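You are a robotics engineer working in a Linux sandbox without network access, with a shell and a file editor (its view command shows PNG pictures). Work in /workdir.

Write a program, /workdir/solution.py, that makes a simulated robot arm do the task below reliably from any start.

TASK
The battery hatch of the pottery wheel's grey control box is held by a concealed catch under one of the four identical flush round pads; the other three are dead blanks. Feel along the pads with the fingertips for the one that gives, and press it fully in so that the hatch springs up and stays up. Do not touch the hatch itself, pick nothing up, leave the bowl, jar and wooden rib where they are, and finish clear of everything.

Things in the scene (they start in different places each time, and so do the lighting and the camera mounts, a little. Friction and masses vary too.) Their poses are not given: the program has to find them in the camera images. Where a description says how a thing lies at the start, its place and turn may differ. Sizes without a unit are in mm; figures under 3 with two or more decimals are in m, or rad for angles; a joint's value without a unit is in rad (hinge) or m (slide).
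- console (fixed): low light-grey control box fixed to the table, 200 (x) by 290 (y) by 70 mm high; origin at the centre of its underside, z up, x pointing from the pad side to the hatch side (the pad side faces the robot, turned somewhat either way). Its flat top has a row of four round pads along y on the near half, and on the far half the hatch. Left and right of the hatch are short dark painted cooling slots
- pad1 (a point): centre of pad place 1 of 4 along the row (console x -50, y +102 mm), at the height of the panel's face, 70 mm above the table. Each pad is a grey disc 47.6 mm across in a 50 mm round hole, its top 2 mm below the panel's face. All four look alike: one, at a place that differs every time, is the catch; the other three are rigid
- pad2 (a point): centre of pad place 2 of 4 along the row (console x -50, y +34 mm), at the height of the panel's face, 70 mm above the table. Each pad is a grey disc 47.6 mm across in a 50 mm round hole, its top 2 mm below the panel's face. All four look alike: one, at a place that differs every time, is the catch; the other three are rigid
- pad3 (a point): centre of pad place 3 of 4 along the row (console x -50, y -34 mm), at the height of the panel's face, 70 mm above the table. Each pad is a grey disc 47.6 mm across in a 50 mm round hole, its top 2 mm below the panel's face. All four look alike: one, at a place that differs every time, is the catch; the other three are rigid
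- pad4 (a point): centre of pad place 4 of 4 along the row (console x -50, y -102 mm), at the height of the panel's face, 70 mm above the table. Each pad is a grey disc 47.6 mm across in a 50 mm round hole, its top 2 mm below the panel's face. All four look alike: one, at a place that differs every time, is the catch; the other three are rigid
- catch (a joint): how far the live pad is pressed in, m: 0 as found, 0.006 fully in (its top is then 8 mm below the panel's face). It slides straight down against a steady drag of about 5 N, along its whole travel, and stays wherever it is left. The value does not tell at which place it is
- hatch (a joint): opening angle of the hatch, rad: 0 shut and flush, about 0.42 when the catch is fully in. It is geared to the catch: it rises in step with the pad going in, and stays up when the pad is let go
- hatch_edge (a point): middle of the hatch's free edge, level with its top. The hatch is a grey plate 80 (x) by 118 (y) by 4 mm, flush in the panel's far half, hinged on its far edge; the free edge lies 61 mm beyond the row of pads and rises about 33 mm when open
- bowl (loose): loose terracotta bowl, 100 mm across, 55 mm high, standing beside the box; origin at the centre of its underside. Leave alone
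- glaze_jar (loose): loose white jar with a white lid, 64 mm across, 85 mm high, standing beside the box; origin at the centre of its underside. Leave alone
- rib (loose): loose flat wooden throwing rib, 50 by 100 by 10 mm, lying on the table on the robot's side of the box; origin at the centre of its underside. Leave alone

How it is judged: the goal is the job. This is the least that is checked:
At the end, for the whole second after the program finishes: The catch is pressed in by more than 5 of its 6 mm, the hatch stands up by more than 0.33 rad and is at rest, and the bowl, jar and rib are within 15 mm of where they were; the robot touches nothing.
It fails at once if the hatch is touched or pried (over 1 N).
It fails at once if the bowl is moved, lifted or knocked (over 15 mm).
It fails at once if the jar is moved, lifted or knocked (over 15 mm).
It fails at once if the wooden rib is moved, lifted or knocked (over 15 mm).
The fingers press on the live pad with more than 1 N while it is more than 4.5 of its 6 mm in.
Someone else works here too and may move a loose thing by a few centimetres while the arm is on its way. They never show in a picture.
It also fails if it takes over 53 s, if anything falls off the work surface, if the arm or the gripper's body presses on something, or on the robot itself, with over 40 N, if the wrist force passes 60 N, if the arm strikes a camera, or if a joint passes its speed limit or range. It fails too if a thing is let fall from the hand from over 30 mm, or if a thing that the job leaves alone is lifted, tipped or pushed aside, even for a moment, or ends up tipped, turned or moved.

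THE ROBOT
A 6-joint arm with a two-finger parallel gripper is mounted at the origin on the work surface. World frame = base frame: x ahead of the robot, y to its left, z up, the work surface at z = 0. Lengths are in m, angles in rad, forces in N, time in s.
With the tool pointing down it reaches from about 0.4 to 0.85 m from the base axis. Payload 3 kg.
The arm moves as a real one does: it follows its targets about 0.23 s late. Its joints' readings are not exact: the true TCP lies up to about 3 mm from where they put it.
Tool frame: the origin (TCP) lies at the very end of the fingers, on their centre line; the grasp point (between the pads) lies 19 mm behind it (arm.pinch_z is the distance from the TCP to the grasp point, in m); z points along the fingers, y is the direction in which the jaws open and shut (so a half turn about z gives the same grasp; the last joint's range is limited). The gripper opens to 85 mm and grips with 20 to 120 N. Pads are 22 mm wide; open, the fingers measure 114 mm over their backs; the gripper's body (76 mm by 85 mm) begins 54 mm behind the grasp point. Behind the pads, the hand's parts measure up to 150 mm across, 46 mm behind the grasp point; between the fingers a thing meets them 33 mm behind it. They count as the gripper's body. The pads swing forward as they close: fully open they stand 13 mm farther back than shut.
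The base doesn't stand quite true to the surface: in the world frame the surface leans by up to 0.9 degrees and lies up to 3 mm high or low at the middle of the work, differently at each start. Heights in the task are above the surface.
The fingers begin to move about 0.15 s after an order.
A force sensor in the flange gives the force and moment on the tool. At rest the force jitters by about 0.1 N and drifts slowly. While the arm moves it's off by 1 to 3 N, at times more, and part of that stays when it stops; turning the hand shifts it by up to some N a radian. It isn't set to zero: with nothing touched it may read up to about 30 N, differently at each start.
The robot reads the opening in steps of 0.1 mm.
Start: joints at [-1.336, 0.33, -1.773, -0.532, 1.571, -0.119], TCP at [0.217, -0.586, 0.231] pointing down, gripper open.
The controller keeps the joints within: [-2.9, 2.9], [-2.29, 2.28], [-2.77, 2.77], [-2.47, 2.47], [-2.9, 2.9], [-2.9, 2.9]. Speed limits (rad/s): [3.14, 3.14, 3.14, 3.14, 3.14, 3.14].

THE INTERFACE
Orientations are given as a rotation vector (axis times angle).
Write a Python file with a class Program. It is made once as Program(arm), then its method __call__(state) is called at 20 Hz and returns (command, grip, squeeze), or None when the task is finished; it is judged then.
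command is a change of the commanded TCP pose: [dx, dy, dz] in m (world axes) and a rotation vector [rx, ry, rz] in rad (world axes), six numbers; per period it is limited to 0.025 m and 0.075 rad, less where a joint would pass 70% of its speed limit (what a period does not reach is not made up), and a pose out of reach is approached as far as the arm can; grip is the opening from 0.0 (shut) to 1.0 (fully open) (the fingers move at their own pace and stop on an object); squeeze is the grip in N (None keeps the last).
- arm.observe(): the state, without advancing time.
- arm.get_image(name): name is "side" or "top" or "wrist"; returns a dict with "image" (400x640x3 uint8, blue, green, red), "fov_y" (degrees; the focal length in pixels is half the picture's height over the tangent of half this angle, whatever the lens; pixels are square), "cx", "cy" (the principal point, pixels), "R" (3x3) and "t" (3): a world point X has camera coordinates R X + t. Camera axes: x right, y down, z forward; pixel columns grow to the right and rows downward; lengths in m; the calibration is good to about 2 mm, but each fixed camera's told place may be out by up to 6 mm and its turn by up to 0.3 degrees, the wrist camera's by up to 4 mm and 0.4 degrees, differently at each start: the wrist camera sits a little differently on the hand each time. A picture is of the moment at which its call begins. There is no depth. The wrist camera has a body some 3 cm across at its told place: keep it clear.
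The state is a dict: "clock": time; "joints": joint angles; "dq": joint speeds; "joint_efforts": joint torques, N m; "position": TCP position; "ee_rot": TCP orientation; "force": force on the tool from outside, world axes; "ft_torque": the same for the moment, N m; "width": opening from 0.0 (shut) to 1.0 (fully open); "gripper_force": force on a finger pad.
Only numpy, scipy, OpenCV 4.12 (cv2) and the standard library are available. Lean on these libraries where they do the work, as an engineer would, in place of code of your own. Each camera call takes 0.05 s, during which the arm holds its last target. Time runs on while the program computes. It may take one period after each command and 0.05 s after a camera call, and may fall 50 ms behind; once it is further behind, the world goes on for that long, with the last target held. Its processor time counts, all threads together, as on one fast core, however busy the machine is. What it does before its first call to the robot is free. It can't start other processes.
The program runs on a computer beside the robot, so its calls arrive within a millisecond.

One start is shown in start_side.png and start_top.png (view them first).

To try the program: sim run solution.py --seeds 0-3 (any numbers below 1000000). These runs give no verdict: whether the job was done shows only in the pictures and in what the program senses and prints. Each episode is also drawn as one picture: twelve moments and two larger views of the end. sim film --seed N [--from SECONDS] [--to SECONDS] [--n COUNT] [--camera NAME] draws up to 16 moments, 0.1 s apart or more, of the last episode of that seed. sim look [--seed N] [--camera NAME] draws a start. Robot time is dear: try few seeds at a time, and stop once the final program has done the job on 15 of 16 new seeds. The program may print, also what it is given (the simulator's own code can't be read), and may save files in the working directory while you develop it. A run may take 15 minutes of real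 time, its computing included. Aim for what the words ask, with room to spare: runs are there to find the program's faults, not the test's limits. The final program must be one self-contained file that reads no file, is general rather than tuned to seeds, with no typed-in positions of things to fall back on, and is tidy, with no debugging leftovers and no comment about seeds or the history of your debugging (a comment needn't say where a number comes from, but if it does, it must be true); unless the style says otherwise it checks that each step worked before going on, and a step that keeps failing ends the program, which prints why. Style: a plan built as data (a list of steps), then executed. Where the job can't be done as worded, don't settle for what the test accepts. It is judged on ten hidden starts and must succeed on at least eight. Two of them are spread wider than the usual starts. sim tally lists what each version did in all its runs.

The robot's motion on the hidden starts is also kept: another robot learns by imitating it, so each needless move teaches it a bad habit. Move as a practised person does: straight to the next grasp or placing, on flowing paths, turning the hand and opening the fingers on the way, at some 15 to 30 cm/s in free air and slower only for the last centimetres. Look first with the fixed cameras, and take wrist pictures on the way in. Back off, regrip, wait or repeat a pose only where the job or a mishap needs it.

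View /workdir/start_side.png

View /workdir/start_top.png

```bash
cd /workdir; ls -la; sim --help; sim run --help; sim look --help; sim film --help; nproc
```

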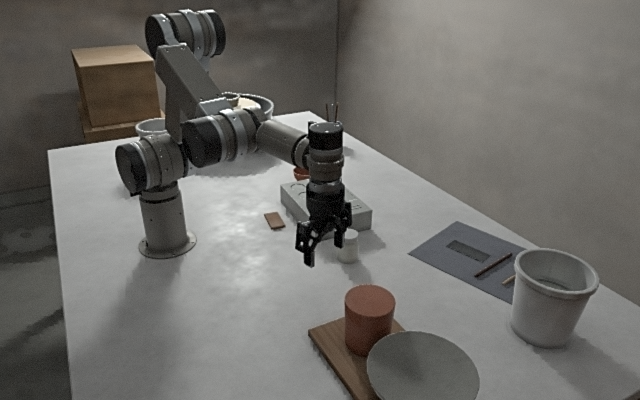

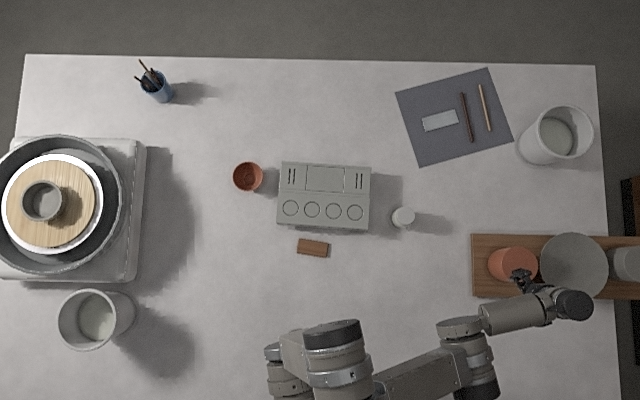

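```text
total 676
drwxr-xr-x  3 agent agent   4096 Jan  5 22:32 .
drwxr-xr-x 23 root  root    4096 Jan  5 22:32 ..
drwxr-xr-x  2 agent agent   4096 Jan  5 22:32 pics
-rw-r--r--  1 agent agent 337567 Jan  1  1970 start_side.png
-rw-r--r--  1 agent agent 337070 Jan  1  1970 start_top.png
usage: sim [-h] {run,look,film,tally} ...

positional arguments:
  {run,look,film,tally}

options:
  -h, --help            show this help message and exit
usage: sim run [-h] [--seeds SEEDS] [--film] program

positional arguments:
  program

options:
  -h, --help     show this help message and exit
  --seeds SEEDS
  --film
usage: sim look [-h] [--seed SEED] [--camera CAMERA]

options:
  -h, --help       show this help message and exit
  --seed SEED
  --camera CAMERA
usage: sim film [-h] [--seed SEED] [--from START] [--to STOP] [--n N]
                [--camera CAMERA]

options:
  -h, --help       show this help message and exit
  --seed SEED
  --from START
  --to STOP
  --n N
  --camera CAMERA
4
```

```bash
cd /workdir; for s in 1 2 3 4 5 6; do sim look --seed $s --camera top; done; sim look --seed 1 --camera wrist; ls pics; python3 -c "import cv2,scipy;print(cv2.__version__,scipy.__version__)"
```

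```text
picture: /workdir/pics/look_1.png
picture: /workdir/pics/look_2.png
picture: /workdir/pics/look_3.png
picture: /workdir/pics/look_4.png
picture: /workdir/pics/look_5.png
picture: /workdir/pics/look_6.png
picture: /workdir/pics/look_7.png
look_1.png
look_2.png
look_3.png
look_4.png
look_5.png
look_6.png
look_7.png
4.12.0 1.16.1
```

```bash
cd /workdir; python3 -c "
import cv2,numpy as np
I=[cv2.imread(f'pics/look_{i}.png') for i in range(1,8)]
print([i.shape for i in I])
I.append(I[0]*0)
cv2.imwrite('m.png',np.vstack([np.hstack(I[i:i+2]) for i in (0,2,4,6)]))"
```

View /workdir/m.png

```text
[(400, 640, 3), (400, 640, 3), (400, 640, 3), (400, 640, 3), (400, 640, 3), (400, 640, 3), (400, 640, 3)]
```

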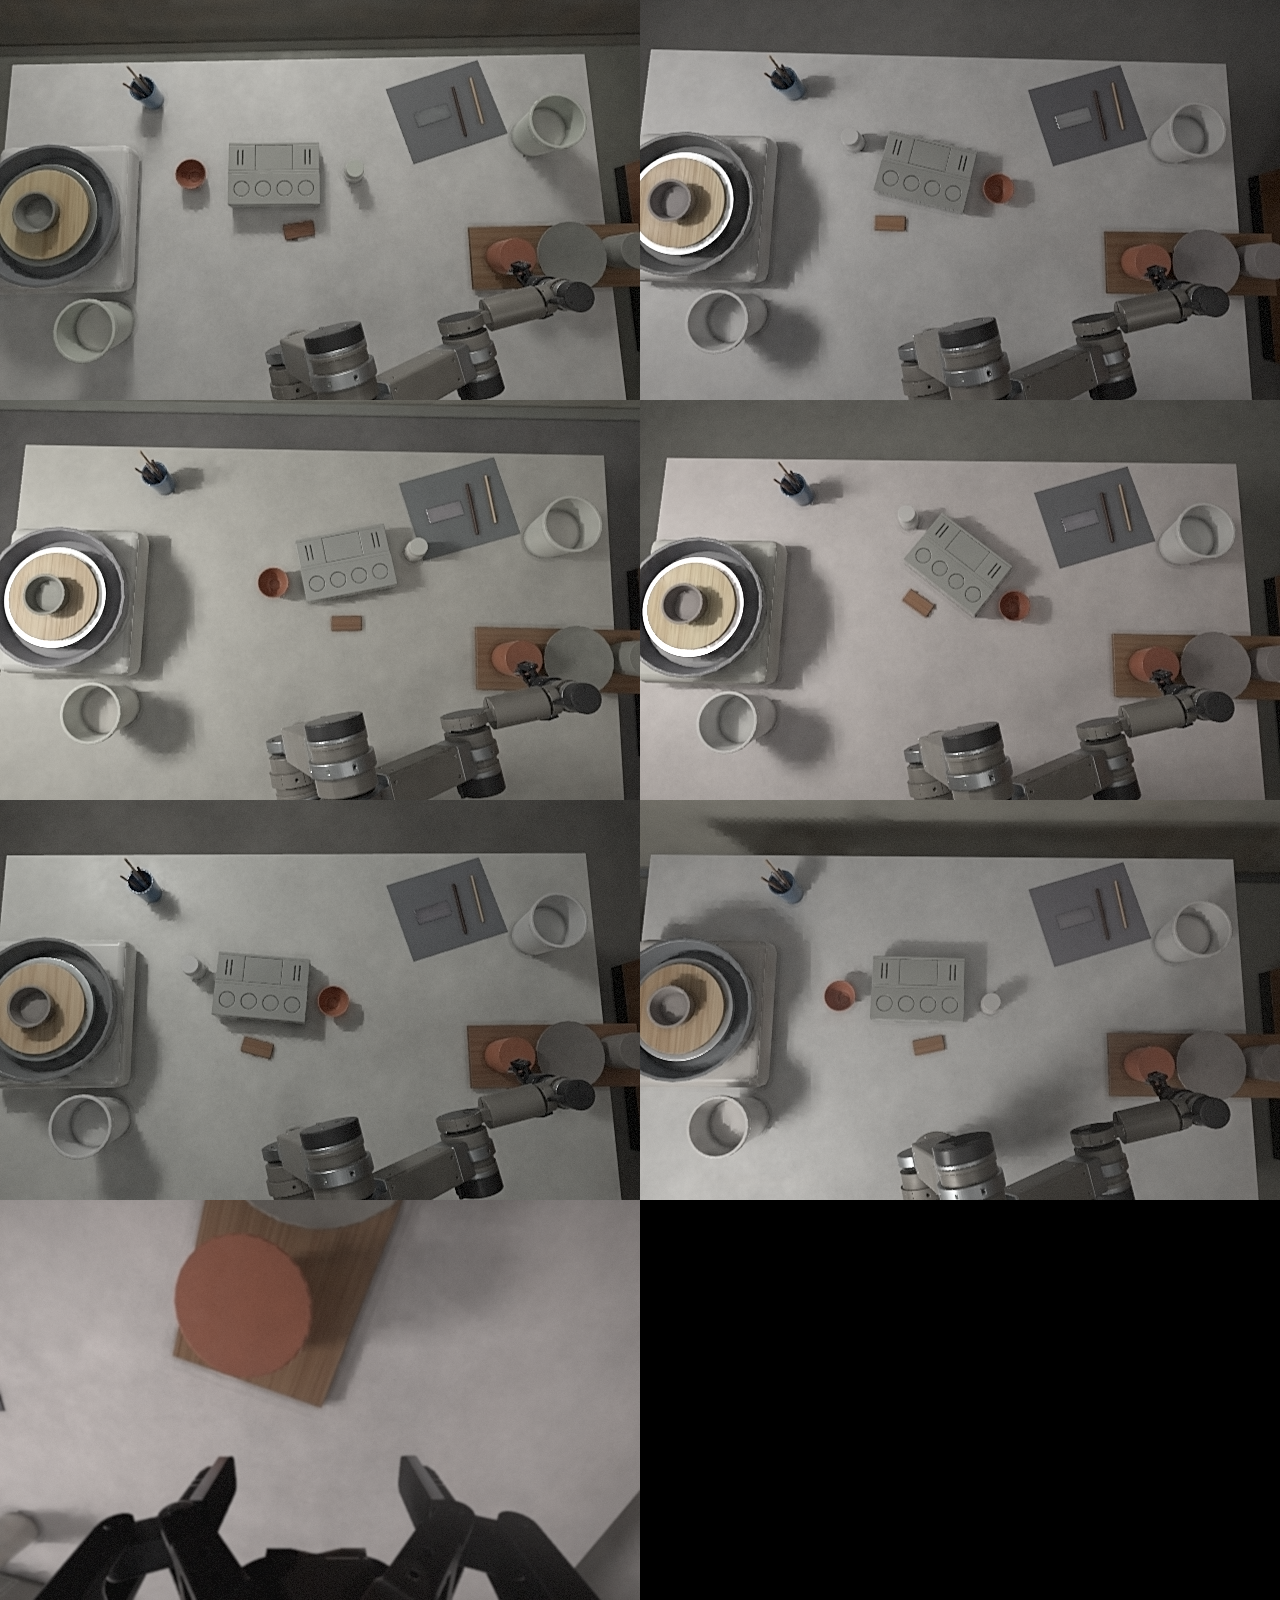

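```bash
cd /workdir; mkdir -p data; cat > grab.py <<'E'
import numpy as np, pickle, time
from scipy.spatial.transform import Rotation as Rot
class Program:
    def __init__(s, arm): s.arm=arm
    def __call__(s, st):
        d={n:s.arm.get_image(n) for n in ('top','side','wrist')}; d['st']=st
        pickle.dump(d,open('data/s_%d.pkl'%int(abs(d['top']['t'][0])*1e7),'wb'))
        np.set_printoptions(precision=4,suppress=True)
        print(st, s.arm.pinch_z)
        R=Rot.from_rotvec(st['ee_rot']).as_matrix(); print(R)
        for n in ('top','side','wrist'):
            c=d[n]; print(n,c['fov_y'],c['cx'],c['cy'],-np.array(c['R']).T@c['t'])
        print('cam in tool',R.T@(-np.array(c['R']).T@c['t']-st['position']),R.T@np.array(c['R']).T)
        return None
E
sim run grab.py --seeds 0-5; ls data
```

```text
seed 0: ran (1.45 s)
  peaks (forces smoothed over 0.04 s; joint_speed as a share of its limit): {'wrist_N': 0.02, 'joint_speed': 0.0}
  printed:
    {'clock': 0.0, 'joints': array([-1.3359,  0.3304, -1.7733, -0.5317,  1.5708, -0.119 ]), 'dq': array([ 0.0014, -0.0009, -0.0027, -0.0013, -0.0023, -0.0001]), 'joint_efforts': array([ -0.1166, -49.0498,  23.0665,  -5.6599,  -0.0009,   0.0053]), 'position': array([ 0.2165, -0.5861,  0.2307]), 'ee_rot': array([-2.5771,  1.7953,  0.0014]), 'force': array([  4.3104,   7.6537, -12.7796]), 'ft_torque': array([ 0.2525, -0.0236,  0.0725]), 'gripper_force': 0.0, 'width': 0.9998126463700234} 0.0187
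    [[ 0.3465 -0.938  -0.0003]
     [-0.938  -0.3465  0.0012]
     [-0.0012 -0.0001 -1.    ]]
    top 49.63071901231724 320.3311922496405 200.0714680190351 [ 0.2984 -0.0789  1.3961]
    side 44.931460861695925 314.3888479116896 194.63459924740746 [-0.1714 -1.3162  0.7816]
    wrist 70.78904483372501 319.3473651084794 199.16165092363275 [ 0.2463 -0.6607  0.3735]
    cam in tool [ 0.0801 -0.0021 -0.1429] [[-0.0003 -0.9503 -0.3112]
     [ 1.     -0.0002 -0.0002]
     [ 0.0001 -0.3112  0.9503]]
seed 1: ran (1.45 s)
  peaks (forces smoothed over 0.04 s; joint_speed as a share of its limit): {'wrist_N': 0.02, 'joint_speed': 0.0}
  printed:
    {'clock': 0.0, 'joints': array([-1.3362,  0.3304, -1.7733, -0.5317,  1.5708, -0.119 ]), 'dq': array([-0.0005,  0.0006, -0.0022,  0.0001,  0.0029,  0.0023]), 'joint_efforts': array([  0.4733, -49.26  ,  23.0046,  -5.6521,   0.0271,   0.0123]), 'position': array([ 0.2164, -0.5861,  0.2307]), 'ee_rot': array([-2.5769,  1.7957,  0.0014]), 'force': array([ 0.9654, -7.7463, -3.3075]), 'ft_torque': array([0.0295, 0.0078, 0.0129]), 'gripper_force': 0.0, 'width': 0.9998126463700234} 0.0187
    [[ 0.3463 -0.9381 -0.0003]
     [-0.9381 -0.3463  0.0012]
     [-0.0012 -0.0001 -1.    ]]
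    top 49.63071901231724 320.3311922496405 200.0714680190351 [ 0.2981 -0.0556  1.4168]
    side 44.931460861695925 314.3888479116896 194.63459924740746 [-0.162  -1.2946  0.8126]
    wrist 70.78904483372501 319.3473651084794 199.16165092363275 [ 0.2461 -0.6607  0.3735]
    cam in tool [ 0.0801 -0.0021 -0.1429] [[-0.0003 -0.9503 -0.3112]
     [ 1.     -0.0002 -0.0002]
     [ 0.0001 -0.3112  0.9503]]
seed 2: ran (1.45 s)
  peaks (forces smoothed over 0.04 s; joint_speed as a share of its limit): {'wrist_N': 0.02, 'joint_speed': 0.0}
  printed:
    {'clock': 0.0, 'joints': array([-1.3359,  0.3304, -1.7733, -0.5317,  1.5708, -0.119 ]), 'dq': array([-0.0008, -0.0012,  0.0019,  0.0013,  0.0017, -0.0015]), 'joint_efforts': array([ -0.2552, -49.037 ,  23.0804,  -5.6614,  -0.0028,  -0.0095]), 'position': array([ 0.2166, -0.586 ,  0.2307]), 'ee_rot': array([-2.5772,  1.7952,  0.0014]), 'force': array([ -0.3279,  -2.582 , -11.0869]), 'ft_torque': array([ 0.0632, -0.1653,  0.0386]), 'gripper_force': 0.0, 'width': 0.9998126463700234} 0.0187
    [[ 0.3466 -0.938  -0.0003]
     [-0.938  -0.3466  0.0012]
     [-0.0012 -0.0001 -1.    ]]
    top 49.63071901231724 320.3311922496405 200.0714680190351 [ 0.2882 -0.0545  1.4188]
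    side 44.931460861695925 314.3888479116896 194.63459924740746 [-0.1779 -1.2998  0.8102]
    wrist 70.78904483372501 319.3473651084794 199.16165092363275 [ 0.2463 -0.6607  0.3735]
    cam in tool [ 0.0801 -0.0021 -0.1429] [[-0.0003 -0.9503 -0.3112]
     [ 1.     -0.0002 -0.0002]
     [ 0.0001 -0.3112  0.9503]]
seed 3: ran (1.45 s)
  peaks (forces smoothed over 0.04 s; joint_speed as a share of its limit): {'wrist_N': 0.03, 'joint_speed': 0.0}
  printed:
    {'clock': 0.0, 'joints': array([-1.3358,  0.3304, -1.7733, -0.5317,  1.5708, -0.119 ]), 'dq': array([-0.0013,  0.0016,  0.0001,  0.0015, -0.0007, -0.0014]), 'joint_efforts': array([ -0.5834, -49.3432,  22.9768,  -5.6377,  -0.0066,  -0.0019]), 'position': array([ 0.2166, -0.586 ,  0.2307]), 'ee_rot': array([-2.5772,  1.7951,  0.0014]), 'force': array([3.7494, 0.2897, 0.9455]), 'ft_torque': array([-0.0149, -0.0473,  0.0394]), 'gripper_force': 0.0, 'width': 0.9998126463700234} 0.0187
    [[ 0.3467 -0.938  -0.0003]
     [-0.938  -0.3467  0.0012]
     [-0.0012 -0.0002 -1.    ]]
    top 49.63071901231724 320.3311922496405 200.0714680190351 [ 0.2838 -0.0627  1.4156]
    side 44.931460861695925 314.3888479116896 194.63459924740746 [-0.2037 -1.2891  0.7722]
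    wrist 70.78904483372501 319.3473651084794 199.16165092363275 [ 0.2464 -0.6606  0.3735]
    cam in tool [ 0.0801 -0.0021 -0.1429] [[-0.0003 -0.9503 -0.3112]
     [ 1.     -0.0002 -0.0002]
     [ 0.0001 -0.3112  0.9503]]
seed 4: ran (1.45 s)
  peaks (forces smoothed over 0.04 s; joint_speed as a share of its limit): {'wrist_N': 0.02, 'joint_speed': 0.0}
  printed:
    {'clock': 0.0, 'joints': array([-1.3362,  0.3304, -1.7733, -0.5317,  1.5708, -0.119 ]), 'dq': array([-0.0004,  0.0007, -0.0006, -0.0012, -0.0013,  0.0006]), 'joint_efforts': array([  0.3736, -49.3702,  22.966 ,  -5.6466,  -0.0013,  -0.0073]), 'position': array([ 0.2164, -0.5861,  0.2307]), 'ee_rot': array([-2.5769,  1.7956,  0.0014]), 'force': array([-9.677 , -1.0866, -2.7678]), 'ft_torque': array([-0.0489,  0.2651,  0.0889]), 'gripper_force': 0.0, 'width': 0.9998126463700234} 0.0187
    [[ 0.3463 -0.9381 -0.0003]
     [-0.9381 -0.3463  0.0012]
     [-0.0012 -0.0001 -1.    ]]
    top 49.63071901231724 320.3311922496405 200.0714680190351 [ 0.2941 -0.0661  1.4226]
    side 44.931460861695925 314.3888479116896 194.63459924740746 [-0.1491 -1.3202  0.8301]
    wrist 70.78904483372501 319.3473651084794 199.16165092363275 [ 0.2461 -0.6607  0.3735]
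    cam in tool [ 0.0801 -0.0021 -0.1429] [[-0.0003 -0.9503 -0.3112]
     [ 1.     -0.0002 -0.0002]
     [ 0.0001 -0.3112  0.9503]]
seed 5: ran (1.45 s)
  peaks (forces smoothed over 0.04 s; joint_speed as a share of its limit): {'wrist_N': 0.02, 'joint_speed': 0.0}
  printed:
    {'clock': 0.0, 'joints': array([-1.3359,  0.3304, -1.7733, -0.5317,  1.5708, -0.119 ]), 'dq': array([ 0.0009,  0.0029, -0.0017, -0.0025,  0.0009,  0.0001]), 'joint_efforts': array([ -0.1955, -48.9646,  23.0981,  -5.6528,  -0.016 ,   0.0061]), 'position': array([ 0.2165, -0.586 ,  0.2307]), 'ee_rot': array([-2.5771,  1.7953,  0.0014]), 'force': array([ 1.4889, -8.9067, -1.8364]), 'ft_torque': array([-0.6242, -0.0542, -0.2589]), 'gripper_force': 0.0, 'width': 0.9998126463700234} 0.0187
    [[ 0.3466 -0.938  -0.0003]
     [-0.938  -0.3466  0.0012]
     [-0.0012 -0.0001 -1.    ]]
    top 49.63071901231724 320.3311922496405 200.0714680190351 [ 0.2908 -0.063   1.4048]
    side 44.931460861695925 314.3888479116896 194.63459924740746 [-0.1888 -1.3089  0.7924]
    wrist 70.78904483372501 319.3473651084794 199.16165092363275 [ 0.2463 -0.6607  0.3735]
    cam in tool [ 0.0801 -0.0021 -0.1429] [[-0.0003 -0.9503 -0.3112]
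     [ 1.     -0.0002 -0.0002]
     [ 0.0001 -0.3112  0.9503]]
6 run
s_448917.pkl
s_560344.pkl
s_566806.pkl
s_600146.pkl
s_669823.pkl
s_771863.pkl
```

```bash
cd /workdir; cat > t1.py <<'E'
import numpy as np,cv2,pickle,glob,time
def rect(c,x0,y0,res,nx,ny,z):
    h,w=c['image'].shape[:2]; f=h/2/np.tan(np.radians(c['fov_y'])/2)
    K=np.array([[f,0,c['cx']],[0,f,c['cy']],[0,0,1]]);R=np.array(c['R']);t=np.array(c['t'])
    H=K@np.column_stack([R[:,0]*res,R[:,1]*res,R@[x0,y0,z]+t])
    return cv2.warpPerspective(c['image'],H,(nx,ny),flags=cv2.INTER_CUBIC|cv2.WARP_INVERSE_MAP)
o=[]
for p in sorted(glob.glob('data/s_*')):
    d=pickle.load(open(p,'rb'))
    o.append(rect(d['top'],.35,-.3,.001,500,600,.07))
cv2.imwrite('m.png',np.vstack([np.hstack(o[:3]),np.hstack(o[3:])]))
E
python3 t1.py
```

View /workdir/m.png

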